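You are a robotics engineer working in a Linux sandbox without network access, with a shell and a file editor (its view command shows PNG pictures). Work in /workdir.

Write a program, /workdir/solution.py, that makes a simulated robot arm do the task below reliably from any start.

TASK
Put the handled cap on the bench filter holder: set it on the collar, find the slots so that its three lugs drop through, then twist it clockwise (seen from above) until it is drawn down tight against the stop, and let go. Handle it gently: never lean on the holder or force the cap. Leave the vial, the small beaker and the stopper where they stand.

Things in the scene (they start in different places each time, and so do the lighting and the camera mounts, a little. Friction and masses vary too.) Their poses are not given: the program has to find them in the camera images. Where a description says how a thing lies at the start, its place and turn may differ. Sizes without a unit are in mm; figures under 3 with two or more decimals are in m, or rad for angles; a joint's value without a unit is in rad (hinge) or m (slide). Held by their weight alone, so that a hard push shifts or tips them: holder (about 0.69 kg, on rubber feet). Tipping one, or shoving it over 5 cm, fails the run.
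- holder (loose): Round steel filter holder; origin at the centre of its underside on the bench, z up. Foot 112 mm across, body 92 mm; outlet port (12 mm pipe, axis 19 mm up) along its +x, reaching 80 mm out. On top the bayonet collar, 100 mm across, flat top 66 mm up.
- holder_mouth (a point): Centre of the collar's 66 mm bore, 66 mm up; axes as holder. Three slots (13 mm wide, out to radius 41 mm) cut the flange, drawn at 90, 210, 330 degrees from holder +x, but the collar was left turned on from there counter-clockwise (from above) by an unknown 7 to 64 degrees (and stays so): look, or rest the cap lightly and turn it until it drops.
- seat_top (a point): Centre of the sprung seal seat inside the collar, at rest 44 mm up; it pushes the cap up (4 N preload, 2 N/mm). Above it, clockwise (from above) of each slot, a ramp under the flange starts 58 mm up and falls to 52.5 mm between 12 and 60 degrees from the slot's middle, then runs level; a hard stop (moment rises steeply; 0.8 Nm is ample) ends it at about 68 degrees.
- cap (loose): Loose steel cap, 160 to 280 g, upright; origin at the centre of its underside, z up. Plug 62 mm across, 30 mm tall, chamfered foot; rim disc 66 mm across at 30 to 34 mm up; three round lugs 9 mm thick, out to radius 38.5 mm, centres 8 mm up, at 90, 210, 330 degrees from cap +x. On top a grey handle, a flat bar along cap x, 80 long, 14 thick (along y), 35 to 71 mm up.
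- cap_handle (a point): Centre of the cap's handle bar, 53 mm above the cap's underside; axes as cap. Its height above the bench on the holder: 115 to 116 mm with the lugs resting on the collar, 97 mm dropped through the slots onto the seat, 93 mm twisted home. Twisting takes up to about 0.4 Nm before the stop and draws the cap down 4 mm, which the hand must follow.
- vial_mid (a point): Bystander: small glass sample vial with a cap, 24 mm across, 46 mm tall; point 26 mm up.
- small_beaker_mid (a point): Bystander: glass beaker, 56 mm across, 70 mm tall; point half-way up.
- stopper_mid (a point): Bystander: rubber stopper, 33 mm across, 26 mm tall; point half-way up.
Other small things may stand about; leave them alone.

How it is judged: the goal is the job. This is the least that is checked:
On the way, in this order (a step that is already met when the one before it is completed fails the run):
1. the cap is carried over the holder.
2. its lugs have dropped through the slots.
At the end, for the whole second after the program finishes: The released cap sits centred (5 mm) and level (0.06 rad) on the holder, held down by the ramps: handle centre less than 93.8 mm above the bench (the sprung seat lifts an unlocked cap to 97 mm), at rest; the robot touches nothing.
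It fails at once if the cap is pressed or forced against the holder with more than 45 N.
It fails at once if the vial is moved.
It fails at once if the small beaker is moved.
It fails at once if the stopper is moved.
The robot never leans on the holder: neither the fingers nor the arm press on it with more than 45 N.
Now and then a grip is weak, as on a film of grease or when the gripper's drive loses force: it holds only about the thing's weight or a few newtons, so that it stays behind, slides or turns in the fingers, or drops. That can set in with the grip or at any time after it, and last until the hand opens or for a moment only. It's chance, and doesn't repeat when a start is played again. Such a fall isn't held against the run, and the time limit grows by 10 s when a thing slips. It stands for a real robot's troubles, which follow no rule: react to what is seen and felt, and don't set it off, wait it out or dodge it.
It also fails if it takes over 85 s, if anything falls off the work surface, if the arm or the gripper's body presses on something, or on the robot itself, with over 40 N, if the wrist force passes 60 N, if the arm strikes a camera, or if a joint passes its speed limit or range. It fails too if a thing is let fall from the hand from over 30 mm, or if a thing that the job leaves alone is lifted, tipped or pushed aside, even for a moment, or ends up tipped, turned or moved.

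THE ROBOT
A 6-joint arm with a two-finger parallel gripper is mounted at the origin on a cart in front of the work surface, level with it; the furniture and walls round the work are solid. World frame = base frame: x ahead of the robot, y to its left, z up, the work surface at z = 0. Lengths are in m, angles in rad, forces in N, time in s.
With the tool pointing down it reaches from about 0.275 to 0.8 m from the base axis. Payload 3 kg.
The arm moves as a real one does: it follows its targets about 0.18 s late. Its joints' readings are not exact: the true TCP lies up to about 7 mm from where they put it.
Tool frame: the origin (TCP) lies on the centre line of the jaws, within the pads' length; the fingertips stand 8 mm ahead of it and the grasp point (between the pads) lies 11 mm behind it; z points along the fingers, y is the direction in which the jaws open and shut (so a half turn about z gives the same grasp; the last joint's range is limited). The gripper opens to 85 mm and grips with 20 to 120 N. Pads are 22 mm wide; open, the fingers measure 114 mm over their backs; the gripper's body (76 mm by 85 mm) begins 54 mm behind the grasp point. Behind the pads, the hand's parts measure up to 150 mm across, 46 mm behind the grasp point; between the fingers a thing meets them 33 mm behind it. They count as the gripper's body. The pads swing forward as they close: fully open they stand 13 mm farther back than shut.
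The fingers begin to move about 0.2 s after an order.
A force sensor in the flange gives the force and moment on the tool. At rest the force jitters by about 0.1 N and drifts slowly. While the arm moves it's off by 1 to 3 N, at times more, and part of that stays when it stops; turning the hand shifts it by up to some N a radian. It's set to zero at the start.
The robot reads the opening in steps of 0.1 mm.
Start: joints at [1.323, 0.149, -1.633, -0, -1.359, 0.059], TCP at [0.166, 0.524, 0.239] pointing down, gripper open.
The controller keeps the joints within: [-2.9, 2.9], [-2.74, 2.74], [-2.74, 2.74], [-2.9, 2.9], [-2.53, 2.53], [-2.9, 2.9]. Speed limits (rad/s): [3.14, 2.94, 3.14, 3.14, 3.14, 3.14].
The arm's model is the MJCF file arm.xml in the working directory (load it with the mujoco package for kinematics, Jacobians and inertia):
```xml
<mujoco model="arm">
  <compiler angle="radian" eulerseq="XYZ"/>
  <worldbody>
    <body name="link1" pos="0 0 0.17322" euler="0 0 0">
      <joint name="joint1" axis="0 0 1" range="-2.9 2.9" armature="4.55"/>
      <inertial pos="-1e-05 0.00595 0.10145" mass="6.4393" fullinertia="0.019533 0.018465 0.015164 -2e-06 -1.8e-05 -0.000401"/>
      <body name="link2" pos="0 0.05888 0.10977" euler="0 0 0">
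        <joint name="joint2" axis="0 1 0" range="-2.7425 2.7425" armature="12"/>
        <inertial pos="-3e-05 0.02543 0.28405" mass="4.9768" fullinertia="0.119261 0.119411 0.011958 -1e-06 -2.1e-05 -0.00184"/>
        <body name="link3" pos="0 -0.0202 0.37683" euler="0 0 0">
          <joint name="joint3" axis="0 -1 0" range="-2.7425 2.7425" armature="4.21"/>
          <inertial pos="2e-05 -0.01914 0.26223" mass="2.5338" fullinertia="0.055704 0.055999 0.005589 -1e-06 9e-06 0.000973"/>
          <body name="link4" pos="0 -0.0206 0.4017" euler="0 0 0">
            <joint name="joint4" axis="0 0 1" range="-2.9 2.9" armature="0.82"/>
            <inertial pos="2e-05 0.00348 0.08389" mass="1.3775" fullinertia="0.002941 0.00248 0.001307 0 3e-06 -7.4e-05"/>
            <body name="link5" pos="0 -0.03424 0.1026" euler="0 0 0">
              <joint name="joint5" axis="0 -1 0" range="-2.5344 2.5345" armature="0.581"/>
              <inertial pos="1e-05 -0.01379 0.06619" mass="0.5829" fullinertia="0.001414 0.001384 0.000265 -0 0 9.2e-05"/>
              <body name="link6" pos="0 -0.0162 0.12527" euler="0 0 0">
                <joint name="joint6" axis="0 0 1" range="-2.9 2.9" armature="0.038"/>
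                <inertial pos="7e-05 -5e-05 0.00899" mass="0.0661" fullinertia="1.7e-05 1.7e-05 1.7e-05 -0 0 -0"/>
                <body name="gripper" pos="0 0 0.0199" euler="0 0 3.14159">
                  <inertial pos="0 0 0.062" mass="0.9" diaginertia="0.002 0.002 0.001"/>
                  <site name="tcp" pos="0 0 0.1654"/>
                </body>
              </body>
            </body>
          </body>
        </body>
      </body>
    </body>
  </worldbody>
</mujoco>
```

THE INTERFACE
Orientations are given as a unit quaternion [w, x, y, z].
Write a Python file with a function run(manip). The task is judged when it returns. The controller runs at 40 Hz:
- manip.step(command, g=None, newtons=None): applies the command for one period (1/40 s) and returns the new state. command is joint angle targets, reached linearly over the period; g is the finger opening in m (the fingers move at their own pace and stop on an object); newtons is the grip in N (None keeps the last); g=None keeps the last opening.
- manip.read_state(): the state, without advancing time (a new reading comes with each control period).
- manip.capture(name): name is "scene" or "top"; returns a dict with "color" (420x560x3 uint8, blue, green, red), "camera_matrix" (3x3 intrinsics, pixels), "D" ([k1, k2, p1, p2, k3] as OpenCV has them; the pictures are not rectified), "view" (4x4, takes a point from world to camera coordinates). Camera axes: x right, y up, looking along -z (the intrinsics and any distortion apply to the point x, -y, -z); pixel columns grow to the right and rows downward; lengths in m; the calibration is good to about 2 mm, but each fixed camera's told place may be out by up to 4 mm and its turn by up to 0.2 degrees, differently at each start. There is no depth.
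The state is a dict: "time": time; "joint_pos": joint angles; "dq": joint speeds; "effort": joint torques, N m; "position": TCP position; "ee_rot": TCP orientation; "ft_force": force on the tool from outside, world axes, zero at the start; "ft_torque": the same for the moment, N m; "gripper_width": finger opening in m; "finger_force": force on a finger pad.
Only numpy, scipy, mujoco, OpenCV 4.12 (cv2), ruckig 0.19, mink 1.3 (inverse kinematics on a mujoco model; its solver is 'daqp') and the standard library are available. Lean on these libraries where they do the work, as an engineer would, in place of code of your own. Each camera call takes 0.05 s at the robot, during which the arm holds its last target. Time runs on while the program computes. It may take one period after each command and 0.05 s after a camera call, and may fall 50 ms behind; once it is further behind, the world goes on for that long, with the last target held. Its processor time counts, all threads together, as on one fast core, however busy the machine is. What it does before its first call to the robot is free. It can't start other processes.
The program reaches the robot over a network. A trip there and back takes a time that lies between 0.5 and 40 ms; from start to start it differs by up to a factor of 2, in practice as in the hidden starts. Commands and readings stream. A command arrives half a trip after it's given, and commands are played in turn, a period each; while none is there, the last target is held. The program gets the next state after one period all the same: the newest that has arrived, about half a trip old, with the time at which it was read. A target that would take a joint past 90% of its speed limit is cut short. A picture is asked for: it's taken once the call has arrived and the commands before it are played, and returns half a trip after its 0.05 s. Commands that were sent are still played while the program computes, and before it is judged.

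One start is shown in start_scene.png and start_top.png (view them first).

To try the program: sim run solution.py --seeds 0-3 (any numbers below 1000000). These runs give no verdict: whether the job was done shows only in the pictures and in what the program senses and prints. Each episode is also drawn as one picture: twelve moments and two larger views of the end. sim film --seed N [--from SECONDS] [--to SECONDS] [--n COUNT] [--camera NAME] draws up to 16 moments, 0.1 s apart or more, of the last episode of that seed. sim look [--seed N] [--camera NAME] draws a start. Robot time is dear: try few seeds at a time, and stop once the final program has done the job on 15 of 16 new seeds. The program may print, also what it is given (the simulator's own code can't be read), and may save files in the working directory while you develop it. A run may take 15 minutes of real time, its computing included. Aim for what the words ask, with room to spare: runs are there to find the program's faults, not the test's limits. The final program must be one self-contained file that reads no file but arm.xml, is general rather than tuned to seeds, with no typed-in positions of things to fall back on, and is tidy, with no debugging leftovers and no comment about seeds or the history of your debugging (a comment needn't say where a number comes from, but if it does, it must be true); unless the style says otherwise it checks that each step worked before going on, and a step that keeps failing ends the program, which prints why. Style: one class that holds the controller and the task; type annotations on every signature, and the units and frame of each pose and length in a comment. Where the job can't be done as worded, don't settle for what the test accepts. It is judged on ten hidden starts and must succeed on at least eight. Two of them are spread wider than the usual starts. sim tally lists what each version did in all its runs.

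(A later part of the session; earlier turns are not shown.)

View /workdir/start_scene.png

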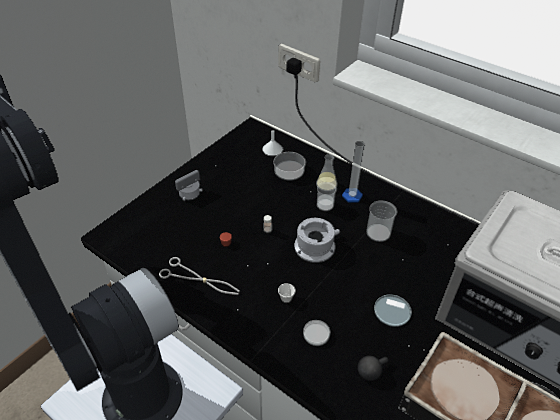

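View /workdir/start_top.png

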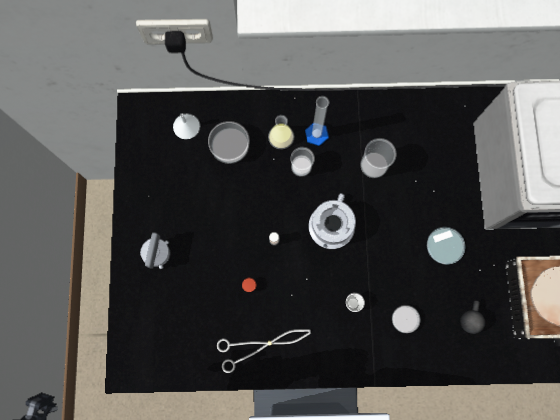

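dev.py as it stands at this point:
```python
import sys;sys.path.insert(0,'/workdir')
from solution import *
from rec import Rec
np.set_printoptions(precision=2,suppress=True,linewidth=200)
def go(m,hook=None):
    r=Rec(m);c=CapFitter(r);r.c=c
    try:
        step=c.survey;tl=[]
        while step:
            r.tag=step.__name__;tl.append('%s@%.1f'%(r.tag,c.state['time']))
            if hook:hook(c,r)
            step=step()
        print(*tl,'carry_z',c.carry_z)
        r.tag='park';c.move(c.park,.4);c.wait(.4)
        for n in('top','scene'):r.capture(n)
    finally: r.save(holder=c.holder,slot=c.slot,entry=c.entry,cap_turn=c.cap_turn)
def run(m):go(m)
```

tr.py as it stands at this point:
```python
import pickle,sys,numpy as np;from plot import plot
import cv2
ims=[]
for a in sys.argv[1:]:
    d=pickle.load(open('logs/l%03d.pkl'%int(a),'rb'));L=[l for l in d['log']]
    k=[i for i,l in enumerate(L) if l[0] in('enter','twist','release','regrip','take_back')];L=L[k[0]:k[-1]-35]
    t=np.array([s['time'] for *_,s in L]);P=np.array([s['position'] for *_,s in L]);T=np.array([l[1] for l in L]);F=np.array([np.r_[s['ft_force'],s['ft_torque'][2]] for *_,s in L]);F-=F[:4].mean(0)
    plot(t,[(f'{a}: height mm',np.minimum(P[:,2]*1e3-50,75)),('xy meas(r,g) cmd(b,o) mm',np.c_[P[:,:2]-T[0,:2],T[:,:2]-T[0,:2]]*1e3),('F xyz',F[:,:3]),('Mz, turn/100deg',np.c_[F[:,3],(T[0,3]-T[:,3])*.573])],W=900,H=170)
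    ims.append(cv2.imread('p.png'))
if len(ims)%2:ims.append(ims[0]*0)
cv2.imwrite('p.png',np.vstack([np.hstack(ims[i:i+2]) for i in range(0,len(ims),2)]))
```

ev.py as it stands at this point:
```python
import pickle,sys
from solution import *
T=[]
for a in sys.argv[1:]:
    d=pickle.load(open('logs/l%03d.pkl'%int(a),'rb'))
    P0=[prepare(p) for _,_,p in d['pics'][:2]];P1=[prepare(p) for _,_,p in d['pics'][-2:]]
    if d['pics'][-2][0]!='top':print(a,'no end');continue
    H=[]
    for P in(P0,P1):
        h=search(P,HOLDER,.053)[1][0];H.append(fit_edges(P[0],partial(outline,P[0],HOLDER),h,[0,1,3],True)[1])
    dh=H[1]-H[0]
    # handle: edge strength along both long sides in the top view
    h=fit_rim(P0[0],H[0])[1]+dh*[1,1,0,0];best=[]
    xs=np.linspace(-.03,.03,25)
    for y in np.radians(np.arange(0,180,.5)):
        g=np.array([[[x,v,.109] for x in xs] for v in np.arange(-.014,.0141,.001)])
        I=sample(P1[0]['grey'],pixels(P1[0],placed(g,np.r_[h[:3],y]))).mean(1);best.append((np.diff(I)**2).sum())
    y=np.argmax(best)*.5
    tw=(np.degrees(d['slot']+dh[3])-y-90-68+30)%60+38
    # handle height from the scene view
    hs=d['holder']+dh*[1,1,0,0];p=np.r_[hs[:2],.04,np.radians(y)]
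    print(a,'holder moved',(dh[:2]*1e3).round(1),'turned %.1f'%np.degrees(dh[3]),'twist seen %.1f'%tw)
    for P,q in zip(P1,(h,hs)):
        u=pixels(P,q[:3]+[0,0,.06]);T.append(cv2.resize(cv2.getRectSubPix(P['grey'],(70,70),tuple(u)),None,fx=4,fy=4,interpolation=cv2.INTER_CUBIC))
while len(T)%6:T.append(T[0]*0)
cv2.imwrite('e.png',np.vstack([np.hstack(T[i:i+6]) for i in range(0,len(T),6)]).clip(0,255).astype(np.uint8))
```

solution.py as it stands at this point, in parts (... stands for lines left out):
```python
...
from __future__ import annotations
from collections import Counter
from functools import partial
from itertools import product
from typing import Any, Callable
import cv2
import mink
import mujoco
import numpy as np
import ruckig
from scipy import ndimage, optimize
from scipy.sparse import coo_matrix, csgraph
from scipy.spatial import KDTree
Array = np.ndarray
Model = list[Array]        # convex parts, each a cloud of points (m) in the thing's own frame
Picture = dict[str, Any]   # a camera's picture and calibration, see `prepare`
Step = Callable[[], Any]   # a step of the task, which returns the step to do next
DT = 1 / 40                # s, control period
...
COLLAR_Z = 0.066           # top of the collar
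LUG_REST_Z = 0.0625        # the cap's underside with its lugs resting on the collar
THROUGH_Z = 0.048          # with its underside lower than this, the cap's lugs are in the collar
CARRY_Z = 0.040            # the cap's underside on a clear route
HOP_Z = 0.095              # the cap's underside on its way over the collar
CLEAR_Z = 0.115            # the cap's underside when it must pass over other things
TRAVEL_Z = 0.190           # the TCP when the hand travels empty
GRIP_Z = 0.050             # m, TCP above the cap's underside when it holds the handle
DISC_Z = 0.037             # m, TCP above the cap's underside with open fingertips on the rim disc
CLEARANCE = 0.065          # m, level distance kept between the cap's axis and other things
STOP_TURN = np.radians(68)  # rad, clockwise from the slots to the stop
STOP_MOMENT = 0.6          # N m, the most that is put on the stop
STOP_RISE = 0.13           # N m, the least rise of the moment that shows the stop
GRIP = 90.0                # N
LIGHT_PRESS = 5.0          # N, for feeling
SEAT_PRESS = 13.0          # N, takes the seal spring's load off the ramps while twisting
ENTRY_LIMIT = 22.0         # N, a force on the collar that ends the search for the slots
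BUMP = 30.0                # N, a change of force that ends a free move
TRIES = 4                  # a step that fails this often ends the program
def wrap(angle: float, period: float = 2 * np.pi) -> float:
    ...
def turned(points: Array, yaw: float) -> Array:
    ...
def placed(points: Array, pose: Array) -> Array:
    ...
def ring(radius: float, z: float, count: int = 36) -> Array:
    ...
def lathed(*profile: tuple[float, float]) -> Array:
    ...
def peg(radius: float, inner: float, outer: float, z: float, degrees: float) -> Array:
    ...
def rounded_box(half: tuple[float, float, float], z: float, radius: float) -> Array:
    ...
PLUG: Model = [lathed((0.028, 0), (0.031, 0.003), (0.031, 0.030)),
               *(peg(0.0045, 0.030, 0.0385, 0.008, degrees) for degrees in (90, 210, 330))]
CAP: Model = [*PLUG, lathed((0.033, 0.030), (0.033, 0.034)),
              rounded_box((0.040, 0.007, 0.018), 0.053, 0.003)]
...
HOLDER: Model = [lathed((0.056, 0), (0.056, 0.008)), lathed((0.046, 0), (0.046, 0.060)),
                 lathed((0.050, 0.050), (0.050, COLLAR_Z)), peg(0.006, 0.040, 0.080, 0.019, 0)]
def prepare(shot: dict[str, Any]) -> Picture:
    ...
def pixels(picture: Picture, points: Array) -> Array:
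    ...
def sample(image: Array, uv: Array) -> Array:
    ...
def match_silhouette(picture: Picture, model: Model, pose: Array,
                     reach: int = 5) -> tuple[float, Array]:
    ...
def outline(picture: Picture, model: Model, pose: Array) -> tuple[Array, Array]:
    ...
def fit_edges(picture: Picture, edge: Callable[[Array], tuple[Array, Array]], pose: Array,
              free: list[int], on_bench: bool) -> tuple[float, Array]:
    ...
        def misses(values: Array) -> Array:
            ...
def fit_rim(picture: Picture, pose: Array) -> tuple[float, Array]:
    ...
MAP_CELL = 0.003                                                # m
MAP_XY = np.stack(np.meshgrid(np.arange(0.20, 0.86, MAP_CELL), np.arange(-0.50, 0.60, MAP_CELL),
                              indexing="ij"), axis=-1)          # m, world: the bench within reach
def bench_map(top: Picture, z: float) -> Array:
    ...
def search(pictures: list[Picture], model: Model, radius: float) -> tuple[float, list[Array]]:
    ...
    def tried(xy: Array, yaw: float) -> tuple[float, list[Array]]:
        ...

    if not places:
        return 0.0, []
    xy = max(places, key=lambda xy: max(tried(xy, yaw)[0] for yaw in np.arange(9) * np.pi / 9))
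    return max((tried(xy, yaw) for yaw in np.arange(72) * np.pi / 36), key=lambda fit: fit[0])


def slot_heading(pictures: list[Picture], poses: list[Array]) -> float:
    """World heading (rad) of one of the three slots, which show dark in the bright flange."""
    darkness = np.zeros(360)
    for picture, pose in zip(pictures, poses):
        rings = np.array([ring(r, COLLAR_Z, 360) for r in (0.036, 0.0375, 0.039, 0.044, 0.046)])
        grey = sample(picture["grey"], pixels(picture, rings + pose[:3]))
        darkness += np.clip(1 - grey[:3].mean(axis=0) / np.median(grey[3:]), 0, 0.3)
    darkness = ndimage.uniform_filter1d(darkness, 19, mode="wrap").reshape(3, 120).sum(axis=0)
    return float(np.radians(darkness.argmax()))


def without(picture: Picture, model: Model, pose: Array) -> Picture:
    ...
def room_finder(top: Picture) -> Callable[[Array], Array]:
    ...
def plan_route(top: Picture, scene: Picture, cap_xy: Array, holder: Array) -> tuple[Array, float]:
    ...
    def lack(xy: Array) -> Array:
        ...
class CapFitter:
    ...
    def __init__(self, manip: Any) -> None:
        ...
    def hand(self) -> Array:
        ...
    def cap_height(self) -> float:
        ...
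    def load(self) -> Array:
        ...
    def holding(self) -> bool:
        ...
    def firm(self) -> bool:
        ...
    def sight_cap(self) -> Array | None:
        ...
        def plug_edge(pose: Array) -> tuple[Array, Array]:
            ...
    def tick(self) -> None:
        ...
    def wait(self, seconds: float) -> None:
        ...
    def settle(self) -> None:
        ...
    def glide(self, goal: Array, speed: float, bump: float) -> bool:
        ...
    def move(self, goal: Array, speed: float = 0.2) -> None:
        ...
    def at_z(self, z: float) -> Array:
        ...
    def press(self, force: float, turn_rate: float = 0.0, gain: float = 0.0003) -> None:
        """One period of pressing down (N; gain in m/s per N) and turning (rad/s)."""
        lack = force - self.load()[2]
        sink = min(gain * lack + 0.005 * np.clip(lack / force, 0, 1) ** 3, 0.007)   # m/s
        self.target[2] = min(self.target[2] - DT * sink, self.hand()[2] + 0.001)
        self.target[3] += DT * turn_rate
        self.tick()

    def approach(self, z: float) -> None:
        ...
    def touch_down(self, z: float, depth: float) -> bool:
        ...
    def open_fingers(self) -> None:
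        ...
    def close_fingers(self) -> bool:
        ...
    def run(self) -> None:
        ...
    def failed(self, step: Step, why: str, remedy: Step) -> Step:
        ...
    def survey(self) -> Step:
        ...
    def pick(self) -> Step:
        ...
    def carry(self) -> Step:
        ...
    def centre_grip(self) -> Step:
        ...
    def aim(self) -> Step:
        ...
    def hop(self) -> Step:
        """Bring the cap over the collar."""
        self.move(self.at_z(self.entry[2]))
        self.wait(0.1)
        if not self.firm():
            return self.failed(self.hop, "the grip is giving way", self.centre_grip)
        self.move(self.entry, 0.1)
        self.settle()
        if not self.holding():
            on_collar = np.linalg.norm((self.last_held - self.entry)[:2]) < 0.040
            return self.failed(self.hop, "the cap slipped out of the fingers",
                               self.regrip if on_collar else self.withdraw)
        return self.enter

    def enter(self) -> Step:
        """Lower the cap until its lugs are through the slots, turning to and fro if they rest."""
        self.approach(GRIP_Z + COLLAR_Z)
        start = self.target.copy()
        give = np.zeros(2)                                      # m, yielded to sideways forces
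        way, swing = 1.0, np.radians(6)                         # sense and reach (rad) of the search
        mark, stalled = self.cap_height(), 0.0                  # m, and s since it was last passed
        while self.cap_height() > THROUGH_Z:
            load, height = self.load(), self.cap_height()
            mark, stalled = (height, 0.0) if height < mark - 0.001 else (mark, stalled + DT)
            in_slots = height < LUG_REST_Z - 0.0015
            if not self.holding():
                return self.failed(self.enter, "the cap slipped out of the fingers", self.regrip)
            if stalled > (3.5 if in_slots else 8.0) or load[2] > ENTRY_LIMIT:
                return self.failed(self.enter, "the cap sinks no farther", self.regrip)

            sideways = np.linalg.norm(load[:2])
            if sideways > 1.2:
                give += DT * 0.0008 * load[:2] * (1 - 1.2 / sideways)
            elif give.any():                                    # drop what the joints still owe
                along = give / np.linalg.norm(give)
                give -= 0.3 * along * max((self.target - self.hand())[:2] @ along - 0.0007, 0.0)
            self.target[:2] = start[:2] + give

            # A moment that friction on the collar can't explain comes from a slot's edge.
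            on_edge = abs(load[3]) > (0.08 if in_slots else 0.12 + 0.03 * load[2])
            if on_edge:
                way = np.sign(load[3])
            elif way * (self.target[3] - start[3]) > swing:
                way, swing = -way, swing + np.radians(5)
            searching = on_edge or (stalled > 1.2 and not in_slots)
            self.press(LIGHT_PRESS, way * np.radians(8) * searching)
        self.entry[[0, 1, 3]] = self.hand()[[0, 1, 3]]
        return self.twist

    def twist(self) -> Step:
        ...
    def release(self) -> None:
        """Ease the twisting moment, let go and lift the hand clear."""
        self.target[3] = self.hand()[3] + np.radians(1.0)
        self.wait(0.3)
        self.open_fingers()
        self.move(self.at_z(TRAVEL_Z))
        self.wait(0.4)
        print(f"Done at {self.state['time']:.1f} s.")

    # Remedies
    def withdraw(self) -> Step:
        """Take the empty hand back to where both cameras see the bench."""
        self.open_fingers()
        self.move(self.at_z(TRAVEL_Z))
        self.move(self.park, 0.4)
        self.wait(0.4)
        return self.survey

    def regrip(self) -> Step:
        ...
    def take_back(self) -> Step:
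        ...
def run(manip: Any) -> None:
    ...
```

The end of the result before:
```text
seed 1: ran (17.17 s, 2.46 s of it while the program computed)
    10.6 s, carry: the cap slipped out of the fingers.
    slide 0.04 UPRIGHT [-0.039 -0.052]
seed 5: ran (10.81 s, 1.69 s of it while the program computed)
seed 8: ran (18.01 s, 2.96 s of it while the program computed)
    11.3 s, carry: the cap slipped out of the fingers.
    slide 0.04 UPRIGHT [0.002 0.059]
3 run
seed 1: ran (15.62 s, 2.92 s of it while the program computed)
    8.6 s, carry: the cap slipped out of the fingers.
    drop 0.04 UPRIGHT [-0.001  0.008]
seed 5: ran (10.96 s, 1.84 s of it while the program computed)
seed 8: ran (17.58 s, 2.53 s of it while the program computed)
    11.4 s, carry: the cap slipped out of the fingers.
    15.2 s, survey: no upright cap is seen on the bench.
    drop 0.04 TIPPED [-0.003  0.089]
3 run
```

```bash
cd /workdir; python - <<'E'
s=open('solution.py').read()
def rep(a,b):
    global s
    assert s.count(a)==1,a
    s=s.replace(a,b)
rep("self.move(self.entry, 0.1)","self.move(self.entry)")
rep('''        self.target[2] = min(self.target[2] - DT * sink, self.hand()[2] + 0.001)
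''','''        lead = 0.001 + 0.0004 * max(-lack, 0.0)     # m: stuck joints must not wind up and jump
        self.target[2] = min(self.target[2] - DT * sink, self.hand()[2] + lead)
''')
open('solution.py','w').write(s)
E
cat > f1.py <<'E'
import sys;sys.path.insert(0,'/workdir')
from dev import *
def run(m):
    done=[]
    def hook(c,r):
        if r.tag=='hop' and not done:
            done.append(1);y=c.holder[1]
            d=np.array([.008,0,0,0]) if y<.15 and y>0 else np.array([0,.001,0,np.radians(-10)]) if y>0 else np.array([0,0,0,np.radians(45)])
            c.entry+=d;print('INJECT',d*[1e3,1e3,0,57.3])
    go(m,hook)
E
sim run f1.py --seeds 1,4,5 | grep -v 'drawn'; python tr.py 23 24 25; python ev.py 23 24 25
```

View /workdir/p.png

```text
seed 1: ran (46.82 s, 1.41 s of it while the program computed)
  peaks (forces smoothed over 0.04 s; joint_speed as a share of its limit): {'wrist_N': 12.14, 'joint_speed': 0.47}
  printed:
    INJECT [  0.   1.   0. -10.]
    Stop felt at 41.0 s: 0.60 N m after 66.9 degrees; by the hand's height, the handle's centre is 93.0 mm up.
    Done at 43.1 s.
    survey@0.0 pick@0.0 carry@7.7 centre_grip@10.8 aim@20.7 hop@22.0 enter@24.9 twist@35.1 release@41.0 carry_z 0.04
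    log 23
seed 4: stopped at 85.00 s: out of time (85.0 s, 1.64 s of it while the program computed)
  peaks (forces smoothed over 0.04 s; joint_speed as a share of its limit): {'wrist_N': 13.92, 'joint_speed': 0.51}
  printed:
    INJECT [ 0.  0.  0. 45.]
    37.0 s, enter: the cap sinks no farther.
    75.9 s, enter: the cap sinks no farther.
    log 25
seed 5: ran (60.16 s, 1.84 s of it while the program computed)
  peaks (forces smoothed over 0.04 s; joint_speed as a share of its limit): {'wrist_N': 18.03, 'joint_speed': 0.47}
  printed:
    INJECT [8. 0. 0. 0.]
    36.9 s, enter: the cap sinks no farther.
    Stop felt at 54.5 s: 0.47 N m after 70.6 degrees; by the hand's height, the handle's centre is 89.2 mm up.
    Done at 56.6 s.
    survey@0.0 pick@0.0 carry@7.8 centre_grip@9.6 aim@19.8 hop@21.1 enter@23.4 regrip@36.9 twist@48.4 release@54.5 carry_z 0.04
    log 24
3 run
23 holder moved [0. 0.] turned 0.0 twist seen 68.5
24 holder moved [ 2.  -0.7] turned -1.7 twist seen 67.8
25 no end
```

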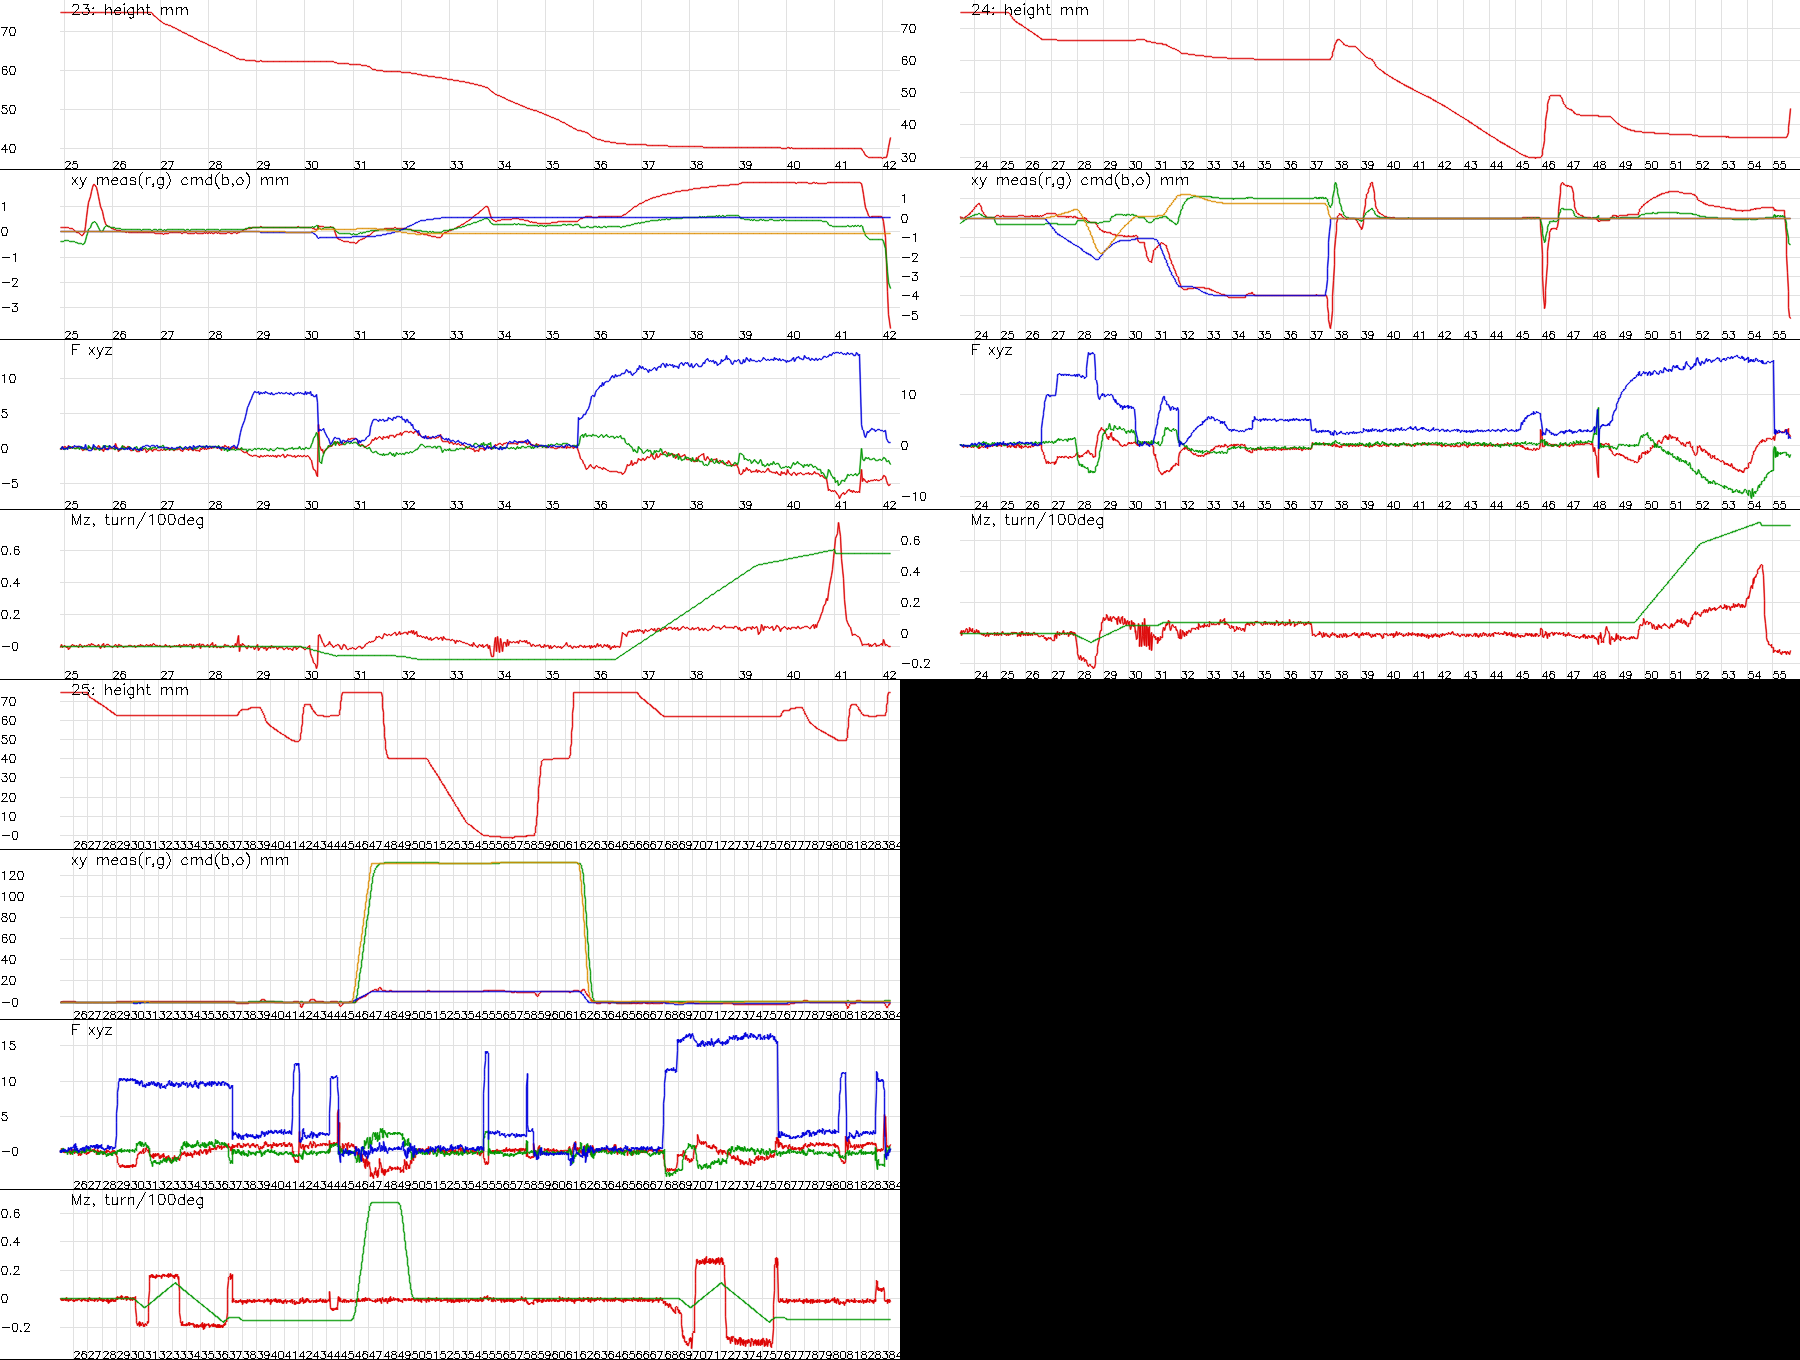

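```bash
cd /workdir; python - <<'E'
s=open('solution.py').read()
def rep(a,b):
    global s
    assert s.count(a)==1,a
    s=s.replace(a,b)
rep("            self.target[:2] = start[:2] + give\n","            self.target[:2] = self.entry[:2] = start[:2] + give\n")
rep('''            on_edge = abs(load[3]) > (0.08 if in_slots else 0.12 + 0.03 * load[2])
''','''            slight = 0.03 if stalled > 0.8 else 0.08            # N m
            on_edge = abs(load[3]) > (slight if in_slots else 0.12 + 0.03 * load[2])
''')
rep('''        self.wait(0.4)
        print(f"Done at {self.state['time']:.1f} s.")''','''        self.wait(0.4)
        if abs(self.hand()[2] - TRAVEL_Z) > 0.01:
            raise RuntimeError("the hand did not come clear of the cap")
        print(f"Done at {self.state['time']:.1f} s.")''')
rep("def slot_heading","def slot_heading") 
rep("""        self.move(self.park, 0.4)
""","""        self.move(self.park, 0.4)
""")
open('solution.py','w').write(s)
E
awk 'length>100{print FILENAME": "FNR": "length}' solution.py; sed -n '1,60p;325,800p' solution.py
```

```text
solution.py: 616: 101
solution.py: 666: 101
solution.py: 751: 101
"""Fit the handled cap to the filter holder's bayonet collar and twist it home.

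Units are m, rad, N and s. Unless a comment says otherwise, things are in the world (robot base)
frame. A pose is [x, y, z, yaw]: of the underside's centre for the upright cap and holder, and of
the TCP for the hand, which always points down (its yaw is the heading of the tool's x axis).
"""
from __future__ import annotations

from collections import Counter
from functools import partial
from itertools import product
from typing import Any, Callable

import cv2
import mink
import mujoco
import numpy as np
import ruckig
from scipy import ndimage, optimize
from scipy.sparse import coo_matrix, csgraph
from scipy.spatial import KDTree

Array = np.ndarray
Model = list[Array]        # convex parts, each a cloud of points (m) in the thing's own frame
Picture = dict[str, Any]   # a camera's picture and calibration, see `prepare`
Step = Callable[[], Any]   # a step of the task, which returns the step to do next

DT = 1 / 40                # s, control period

# Heights (m) above the bench
COLLAR_Z = 0.066           # top of the collar
LUG_REST_Z = 0.0625        # the cap's underside with its lugs resting on the collar
THROUGH_Z = 0.048          # with its underside lower than this, the cap's lugs are in the collar
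CARRY_Z = 0.040            # the cap's underside on a clear route
HOP_Z = 0.095              # the cap's underside on its way over the collar
CLEAR_Z = 0.115            # the cap's underside when it must pass over other things
TRAVEL_Z = 0.190           # the TCP when the hand travels empty

GRIP_Z = 0.050             # m, TCP above the cap's underside when it holds the handle
DISC_Z = 0.037             # m, TCP above the cap's underside with open fingertips on the rim disc
CLEARANCE = 0.065          # m, level distance kept between the cap's axis and other things

STOP_TURN = np.radians(68)  # rad, clockwise from the slots to the stop
STOP_MOMENT = 0.6          # N m, the most that is put on the stop
STOP_RISE = 0.13           # N m, the least rise of the moment that shows the stop
GRIP = 90.0                # N
LIGHT_PRESS = 5.0          # N, for feeling
SEAT_PRESS = 13.0          # N, takes the seal spring's load off the ramps while twisting
ENTRY_LIMIT = 22.0         # N, a force on the collar that ends the search for the slots
BUMP = 30.0                # N, a change of force that ends a free move
TRIES = 4                  # a step that fails this often ends the program


# ---------------------------------------------------------------------------------- geometry

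def wrap(angle: float, period: float = 2 * np.pi) -> float:
    """The angle (rad) brought to within half a period of zero."""
    return (angle + period / 2) % period - period / 2


    margin = np.min([sample(backdrop, pixels(scene, np.c_[spots, np.full(len(spots), z)]))
                     for z in (0.0, CARRY_Z / 2, CARRY_Z)], axis=0)
    hop_room = room_by_holder(holder[:2] + share * (spots[:, None] - holder[:2])).min(axis=1)
    cost = (np.linalg.norm(spots - holder[:2], axis=1) + 0.1 * np.minimum(way_cost[free], 1.0)
            + 0.01 * way_cost[free] + 0.03 * np.clip(17 - margin, 0, None)
            + 30 * np.clip(0.055 - hop_room, 0, None))

    cells = [free[cost.argmin()]]
    while cells[-1] != 0:
        cells.append(previous[cells[-1]])
    way = places[cells[::-1]]
    worst = lack(way).max()
    corners = [0]
    while corners[-1] < len(way) - 1:                           # cut the corners that can be cut
        start, ahead = way[corners[-1]], way[corners[-1] + 1:, None]
        clear = lack(start + share * (ahead - start)).max(axis=1) < worst + 0.002
        corners.append(corners[-1] + 1 + max(np.flatnonzero(clear), default=0))
    return way[corners], CARRY_Z if worst < 0.005 else CLEAR_Z


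# ----------------------------------------------------------------------- controller and task

class CapFitter:
    """The arm's controller and the task.

    The joints have much dry friction, so small corrections in contact come late. The cap is
    therefore gripped on its axis and lined up by sight beside the holder; it then only has to
    sink, and only the last joint has to turn.
    """

    def __init__(self, manip: Any) -> None:
        cv2.setNumThreads(1)
        self.manip = manip
        self.arm = mink.Configuration(mujoco.MjModel.from_xml_path("arm.xml"))
        self.tcp_task = mink.FrameTask("tcp", "site", position_cost=1.0, orientation_cost=0.3)
        self.state = manip.read_state()
        self.arm.update(self.state["joint_pos"])
        self.target = self.hand()           # commanded hand pose
        self.park = self.hand()             # hand pose that leaves both cameras a free view
        self.last_held = self.hand()        # hand pose when the handle was last in the fingers
        self.opening = 0.085                # m, commanded
        self.zero = np.zeros(4)             # N and N m, see `load`
        self.failures: Counter[str] = Counter()

        self.cap = np.zeros(4)              # cap's pose on the bench, from both cameras
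        self.holder = np.zeros(4)           # holder's pose, as the scene camera has it
        self.slot = 0.0                     # rad, heading of a slot
        self.way = np.zeros((1, 2))         # m, xy, see `plan_route`; it ends at the spot
        self.carry_z = CLEAR_Z              # m, see `plan_route`
        self.cap_turn = 0.0                 # rad, the held cap's yaw minus the hand's
        self.entry = np.zeros(4)            # hand pose over the collar, lugs above the slots

    # Sensing

    def hand(self) -> Array:
        """The measured hand pose; its yaw is unwrapped to follow the last joint."""
        w, x, y, z = self.state["ee_rot"]
        heading = np.arctan2(2 * (x * y + w * z), 1 - 2 * (y * y + z * z))
        near = self.state["joint_pos"][0] - self.state["joint_pos"][5]
        return np.r_[self.state["position"], near + wrap(heading - near)]

    def cap_height(self) -> float:
        """Height (m) of the held cap's underside above the bench, if it has not slid."""
        return float(self.state["position"][2] - GRIP_Z)

    def load(self) -> Array:
        """Force (N) and moment about z (N m) on the hand, less those at the last `settle`."""
        return np.r_[self.state["ft_force"], self.state["ft_torque"][2]] - self.zero

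    def holding(self) -> bool:
        """Whether the handle is between the closed fingers."""
        return self.opening == 0 and self.state["gripper_width"] > 0.008

    def firm(self) -> bool:
        """Whether the pads lie flat and hard on the handle."""
        return (self.holding() and self.state["gripper_width"] < 0.016
                and self.state["finger_force"] > GRIP / 2)

    def sight_cap(self) -> Array | None:
        """Where the scene camera sees the held cap's axis, less the measured TCP (m, xy).

        This takes up the grip's offset and the errors of both the joints and the camera's mount.
        It assumes `cap_height`: a cap that has slid down seems nearer to the camera.
        """
        picture = prepare(self.manip.capture("scene"))
        hand = self.hand()
        guess = np.r_[hand[:2], self.cap_height(), hand[3] + self.cap_turn]

        def plug_edge(pose: Array) -> tuple[Array, Array]:
            """The part of the cap's outline that the fingers can't hide."""
            points, normals = outline(picture, CAP, pose)
            return points[points[:, 2] < 0.026], normals[points[:, 2] < 0.026]

        points, normals = plug_edge(guess)
        span = np.arange(-0.036, 0.037, 0.002)                  # m
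        shifts = np.array(list(product(span, span, [0.0])))
        uv = pixels(picture, placed(points, guess) + shifts[:, None])
        inside, outside = (sample(picture["mask"], uv + px * normals) for px in (-1.0, 1.5))
        guess[:3] += shifts[(inside - outside).mean(axis=1).argmax()]
        share, pose = fit_edges(picture, plug_edge, guess, [0, 1], on_bench=True)
        return pose[:2] - hand[:2] if share > 0.5 and self.holding() else None

    # Motion

    def tick(self) -> None:
        """Command the target for one period."""
        half = self.target[3] / 2
        self.tcp_task.set_target(mink.SE3(np.r_[0, np.cos(half), np.sin(half), 0, self.target[:3]]))
        for _ in range(2):
            speed = mink.solve_ik(self.arm, [self.tcp_task], DT, "daqp", damping=1e-6)
            self.arm.integrate_inplace(speed, DT)
        self.state = self.manip.step(self.arm.q, self.opening, GRIP)
        if self.holding():
            self.last_held = self.hand()

    def wait(self, seconds: float) -> None:
        """Hold the target."""
        for _ in range(round(seconds / DT)):
            self.tick()

    def settle(self) -> None:
        """Let the free hand come to rest on its target, and zero the load."""
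        self.wait(0.3)
        for _ in range(round(1.2 / DT)):
            if np.linalg.norm((self.hand() - self.target)[:3]) < 0.0007:
                break
            self.tick()
        readings = []
        for _ in range(8):
            self.tick()
            readings.append(self.load())
        self.zero += np.mean(readings, axis=0)

    def glide(self, goal: Array, speed: float, bump: float) -> bool:
        """Take the hand straight to a pose (speed in m/s); False if it stopped at `bump` (N)."""
        plan = ruckig.InputParameter(4)
        plan.current_position, plan.target_position = self.target.tolist(), goal.tolist()
        plan.max_velocity = [speed] * 3 + [1.5]
        plan.max_acceleration = [0.7] * 3 + [4.0]
        plan.max_jerk = [5.0] * 3 + [25.0]
        plan.synchronization = ruckig.Synchronization.Phase
        path = ruckig.Trajectory(4)
        ruckig.Ruckig(4).calculate(plan, path)
        before = self.load()[:3]
        for time in np.arange(DT, path.duration + DT, DT):
            self.target = np.array(path.at_time(min(time, path.duration))[0])
            self.tick()
            force = self.load()[:3]
            if np.linalg.norm(force - before) > bump and force @ force > before @ before:
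                for pose in np.linspace(self.target, self.hand(), 4)[1:]:
                    self.target = pose
                    self.tick()
                return False
        return True

    def move(self, goal: Array, speed: float = 0.2) -> None:
        """Take the hand straight to a pose through free space (speed in m/s)."""
        if not self.glide(goal, speed, BUMP):
            raise RuntimeError("the hand met something on a free move")

    def at_z(self, z: float) -> Array:
        """The target pose, moved up or down to this TCP height (m)."""
        return np.r_[self.target[:2], z, self.target[3]]

    def press(self, force: float, turn_rate: float = 0.0, gain: float = 0.0003) -> None:
        """One period of pressing down (N; gain in m/s per N) and turning (rad/s)."""
        lack = force - self.load()[2]
        sink = min(gain * lack + 0.005 * np.clip(lack / force, 0, 1) ** 3, 0.007)   # m/s
        lead = 0.001 + 0.0004 * max(-lack, 0.0)     # m: stuck joints must not wind up and jump
        self.target[2] = min(self.target[2] - DT * sink, self.hand()[2] + lead)
        self.target[3] += DT * turn_rate
        self.tick()

    def approach(self, z: float) -> None:
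        """Sink slowly to just above the TCP height (m) where contact is due, or until touched."""
        if self.target[2] > z + 0.006:
            self.glide(self.at_z(z + 0.006), 0.012, bump=4.0)

    def touch_down(self, z: float, depth: float) -> bool:
        """Sink until contact, due at TCP height z; False if there is none `depth` lower (m)."""
        self.approach(z)
        felt = 0
        while felt < 6 and self.target[2] > z - depth:
            self.press(LIGHT_PRESS)
            felt = felt + 1 if self.load()[2] > 0.7 * LIGHT_PRESS else 0
        return felt > 0

    def open_fingers(self) -> None:
        """Let go of the handle."""
        self.opening = 0.040
        for _ in range(round(2.0 / DT)):
            self.tick()
            if self.state["gripper_width"] > 0.036:
                return
        raise RuntimeError("the fingers did not open")

    def close_fingers(self) -> bool:
        """Close slowly enough to centre the cap without rocking it; True if the grip is firm."""
        while self.opening > 0:
            self.opening = max(self.opening - 0.060 * DT, 0.0)
            self.tick()
        for _ in range(round(0.8 / DT)):
            self.tick()
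            if self.firm():
                break
        self.wait(0.15)
        return self.firm()

    # The task

    def run(self) -> None:
        """Do the steps in turn, each naming the next."""
        step: Step | None = self.survey
        try:
            while step is not None:
                step = step()
        except RuntimeError as error:
            print(f"Gave up at {self.state['time']:.1f} s: {error}.")

    def failed(self, step: Step, why: str, remedy: Step) -> Step:
        """Report and count a step's failure; returns the remedy unless it keeps failing."""
        print(f"{self.state['time']:.1f} s, {step.__name__}: {why}.")
        self.failures[step.__name__] += 1
        if self.failures[step.__name__] >= TRIES:
            raise RuntimeError(f"{step.__name__} failed {TRIES} times ({why})")
        return remedy

    def survey(self) -> Step:
        """From the parked pose, find the cap, the holder and its slots, and plan the carry."""
        pictures = [prepare(self.manip.capture(name)) for name in ("top", "scene")]
        score, caps = search(pictures, CAP, 0.033)
        if score < 0.68:
            return self.failed(self.survey, "no upright cap is seen on the bench", self.survey)
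        caps = [fit_edges(picture, partial(outline, picture, CAP), pose, [0, 1, 3], True)[1]
                for picture, pose in zip(pictures, caps)]
        score, holders = search(pictures, HOLDER, 0.053)
        if score < 0.6:
            return self.failed(self.survey, "the holder is not seen", self.survey)
        shares, holders = zip(*map(fit_rim, pictures, holders))
        if shares[1] < 0.5:
            return self.failed(self.survey, "the collar is not seen clearly", self.survey)
        self.cap = 0.6 * caps[0] + 0.4 * caps[1]
        self.holder = holders[1]
        self.slot = slot_heading(pictures, holders)
        top, scene = (without(picture, CAP, pose) for picture, pose in zip(pictures, caps))
        self.way, self.carry_z = plan_route(top, scene, caps[0][:2], holders[0])
        return self.pick

    def pick(self) -> Step:
        """Grip the handle of the cap where it stands on the bench."""
        bearing = np.arctan2(self.cap[1], self.cap[0])
        yaw = bearing + wrap(self.cap[3] - bearing, np.pi)
        self.cap_turn, self.opening = self.cap[3] - yaw, 0.055
        self.move(np.r_[self.cap[:2], TRAVEL_Z, yaw], 0.4)
        self.move(self.at_z(GRIP_Z + 0.035))
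        if not self.glide(self.at_z(GRIP_Z), 0.03, bump=10.0):
            return self.failed(self.pick, "the fingers met something", self.withdraw)
        self.settle()
        if not self.close_fingers():
            return self.failed(self.pick, "no firm grip on the handle", self.withdraw)
        return self.carry

    def carry(self) -> Step:
        """Take the cap to the spot beside the holder, turning it on the way as for the stop."""
        middle = np.arctan2(self.holder[1], self.holder[0]) + STOP_TURN / 2     # wrist mid-range
        self.entry[3] = middle + wrap(self.slot - np.pi / 2 - self.cap_turn - middle, 2 * np.pi / 3)
        z = GRIP_Z + self.carry_z
        gone = np.cumsum(np.linalg.norm(np.diff(self.way, axis=0), axis=1))     # m
        yaws = np.interp(gone, [0, gone.max(initial=0.1)],
                         [self.target[3], self.entry[3] - STOP_TURN])
        for pose in [self.at_z(z), *(np.r_[xy, z, yaw] for xy, yaw in zip(self.way[1:], yaws))]:
            self.move(pose, 0.1)            # slowly, as a cap that drops at speed tips over
            self.wait(0.15)
            if not self.holding():
                return self.failed(self.carry, "the cap slipped out of the fingers", self.withdraw)
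        return self.centre_grip

    def centre_grip(self) -> Step:
        """See from a turn in the air how far the grip is off the cap's axis, and move it there."""
        yaws = self.entry[3] - np.array([STOP_TURN, 0.0])
        if self.holding():
            self.move(self.at_z(GRIP_Z + CARRY_Z), 0.1)
            self.wait(0.2)
        sights = []
        for yaw in yaws:
            if self.holding():
                self.move(np.r_[self.target[:3], yaw])
                self.settle()
                sights.append(self.sight_cap())
        standing = self.holding() and self.touch_down(GRIP_Z, 0.008)
        if not (standing and self.holding()):
            return self.failed(self.centre_grip, "the cap slipped out of the fingers", self.withdraw)
        if any(seen is None for seen in sights):
            return self.failed(self.centre_grip, "the held cap is not seen", self.withdraw)
        slid = self.cap_height()                                                # m
        bars = np.c_[np.cos(yaws), np.sin(yaws)]                                # along the handle
        chord = bars[1] - bars[0]
        off_axis = (sights[1] - sights[0]) @ chord / (chord @ chord)            # m
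        misfit = np.linalg.norm(sights[1] - sights[0] - off_axis * chord)       # m
        steady = abs(slid) < 0.003 and misfit < 0.002 and abs(off_axis) < 0.030
        goal = np.r_[self.hand()[:2] + steady * off_axis * bars[1], GRIP_Z, yaws[1]]
        self.open_fingers()
        self.move(goal, 0.05)
        self.settle()
        if not self.close_fingers():
            return self.failed(self.centre_grip, "no firm grip on the handle", self.withdraw)
        if not steady:
            return self.failed(self.centre_grip, "the cap slid in the fingers", self.centre_grip)
        return self.aim

    def aim(self) -> Step:
        """Find the hand pose at which the scene camera would see the cap centred on the collar."""
        standing = self.sight_cap()
        self.move(self.at_z(GRIP_Z + CARRY_Z), 0.1)
        self.settle()
        lifted = self.sight_cap()
        if (standing is None or lifted is None or not self.firm()
                or np.linalg.norm(lifted - standing) > 0.003):
            return self.failed(self.aim, "the cap slid in the fingers", self.centre_grip)
        self.entry[:3] = np.r_[self.holder[:2] - lifted, GRIP_Z + HOP_Z]
        return self.hop

    def hop(self) -> Step:
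        """Bring the cap over the collar."""
        self.move(self.at_z(self.entry[2]))
        self.wait(0.1)
        if not self.firm():
            return self.failed(self.hop, "the grip is giving way", self.centre_grip)
        self.move(self.entry)
        self.settle()
        if not self.holding():
            on_collar = np.linalg.norm((self.last_held - self.entry)[:2]) < 0.040
            return self.failed(self.hop, "the cap slipped out of the fingers",
                               self.regrip if on_collar else self.withdraw)
        return self.enter

    def enter(self) -> Step:
        """Lower the cap until its lugs are through the slots, turning to and fro if they rest."""
        self.approach(GRIP_Z + COLLAR_Z)
        start = self.target.copy()
        give = np.zeros(2)                                      # m, yielded to sideways forces
        way, swing = 1.0, np.radians(6)                         # sense and reach (rad) of the search
        mark, stalled = self.cap_height(), 0.0                  # m, and s since it was last passed
        while self.cap_height() > THROUGH_Z:
            load, height = self.load(), self.cap_height()
            mark, stalled = (height, 0.0) if height < mark - 0.001 else (mark, stalled + DT)
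            in_slots = height < LUG_REST_Z - 0.0015
            if not self.holding():
                return self.failed(self.enter, "the cap slipped out of the fingers", self.regrip)
            if stalled > (3.5 if in_slots else 8.0) or load[2] > ENTRY_LIMIT:
                return self.failed(self.enter, "the cap sinks no farther", self.regrip)

            sideways = np.linalg.norm(load[:2])
            if sideways > 1.2:
                give += DT * 0.0008 * load[:2] * (1 - 1.2 / sideways)
            elif give.any():                                    # drop what the joints still owe
                along = give / np.linalg.norm(give)
                give -= 0.3 * along * max((self.target - self.hand())[:2] @ along - 0.0007, 0.0)
            self.target[:2] = self.entry[:2] = start[:2] + give

            # A moment that friction on the collar can't explain comes from a slot's edge.
            slight = 0.03 if stalled > 0.8 else 0.08            # N m
            on_edge = abs(load[3]) > (slight if in_slots else 0.12 + 0.03 * load[2])
            if on_edge:
                way = np.sign(load[3])
            elif way * (self.target[3] - start[3]) > swing:
                way, swing = -way, swing + np.radians(5)
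            searching = on_edge or (stalled > 1.2 and not in_slots)
            self.press(LIGHT_PRESS, way * np.radians(8) * searching)
        self.entry[[0, 1, 3]] = self.hand()[[0, 1, 3]]
        return self.twist

    def twist(self) -> Step:
        """Press the cap on the seat and turn it clockwise until the stop is felt.

        The holder's feet may slip before STOP_MOMENT is reached, so a clear and lasting rise of
        the moment where the stop is due counts too.
        """
        pressed = False
        moment, running = 0.0, np.inf                           # N m: smoothed, and before the stop
        free_turn = self.entry[3] - self.hand()[3]              # rad, last turn short of the stop
        most = max(free_turn, STOP_TURN) + np.radians(15)       # rad
        for _ in range(round(14.0 / DT)):
            if not self.firm():
                return self.failed(self.twist, "the grip gave way", self.regrip)
            load, turn = self.load(), self.entry[3] - self.hand()[3]
            moment += 0.4 * (load[3] - moment)
            near = turn > STOP_TURN - np.radians(14)
            if near:
                running = min(running, moment)
            if turn < STOP_TURN - np.radians(4) or moment < running + STOP_RISE:
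                free_turn = turn
            at_stop = load[3] > STOP_MOMENT or turn > free_turn + np.radians(2.5)
            if at_stop and turn > STOP_TURN - np.radians(8):
                print(f"Stop felt at {self.state['time']:.1f} s: {load[3]:.2f} N m after "
                      f"{np.degrees(turn):.1f} degrees; by the hand's height, the handle's centre "
                      f"is {1000 * self.cap_height() + 53:.1f} mm up.")
                return self.release
            if at_stop or turn > most:
                break
            pressed = load[2] > SEAT_PRESS - (5.0 if pressed else 2.5)
            self.press(SEAT_PRESS, -np.radians(6 if near else 20) * pressed, gain=0.0006)
        return self.failed(self.twist, "the stop was not felt where it is due", self.regrip)

    def release(self) -> None:
        """Ease the twisting moment, let go and lift the hand clear."""
        self.target[3] = self.hand()[3] + np.radians(1.0)
        self.wait(0.3)
        self.open_fingers()
        self.move(self.at_z(TRAVEL_Z))
        self.wait(0.4)
        if abs(self.hand()[2] - TRAVEL_Z) > 0.01:
            raise RuntimeError("the hand did not come clear of the cap")
        print(f"Done at {self.state['time']:.1f} s.")

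    # Remedies

    def withdraw(self) -> Step:
        """Take the empty hand back to where both cameras see the bench."""
        self.open_fingers()
        self.move(self.at_z(TRAVEL_Z))
        self.move(self.park, 0.4)
        self.wait(0.4)
        return self.survey

    def regrip(self) -> Step:
        """Take a fresh grip of the cap on the holder, feeling for its rim disc to get the height."""
        pose = self.last_held.copy()
        if self.holding():
            # A handle that has pried the 22 mm wide pads apart lags the hand's turn.
            lag = np.clip((self.state["gripper_width"] - 0.014) / 0.022, 0.0, 0.3)      # rad
            pose = np.r_[self.entry[:2], pose[2] + 0.004, pose[3] + lag]
        else:
            pose[2] = GRIP_Z + HOP_Z
        self.open_fingers()
        self.move(self.at_z(pose[2]), 0.1)
        self.move(pose, 0.1)
        self.settle()
        if not self.touch_down(DISC_Z + COLLAR_Z, 0.036):
            return self.failed(self.regrip, "the cap is not on the holder", self.withdraw)
        z = self.hand()[2] + GRIP_Z - DISC_Z
        self.move(self.at_z(z + 0.008), 0.1)
        self.move(self.at_z(z), 0.02)       # from above, to take up the joints' friction
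        self.settle()
        if not self.close_fingers():
            return self.failed(self.regrip, "no firm grip on the handle",
                               self.regrip if self.holding() else self.withdraw)
        return self.twist if self.cap_height() < THROUGH_Z + 0.003 else self.take_back

    def take_back(self) -> Step:
        """Lift the cap off the collar and return it to the spot, to line it up afresh."""
        self.move(self.at_z(GRIP_Z + HOP_Z + 0.005), 0.04)
        self.wait(0.2)
        if not self.holding():
            return self.failed(self.take_back, "the cap stayed behind", self.regrip)
        self.move(np.r_[self.way[-1], self.target[2], self.entry[3] - STOP_TURN], 0.1)
        return self.centre_grip


def run(manip: Any) -> None:
    """Entry point."""
    CapFitter(manip).run()
```

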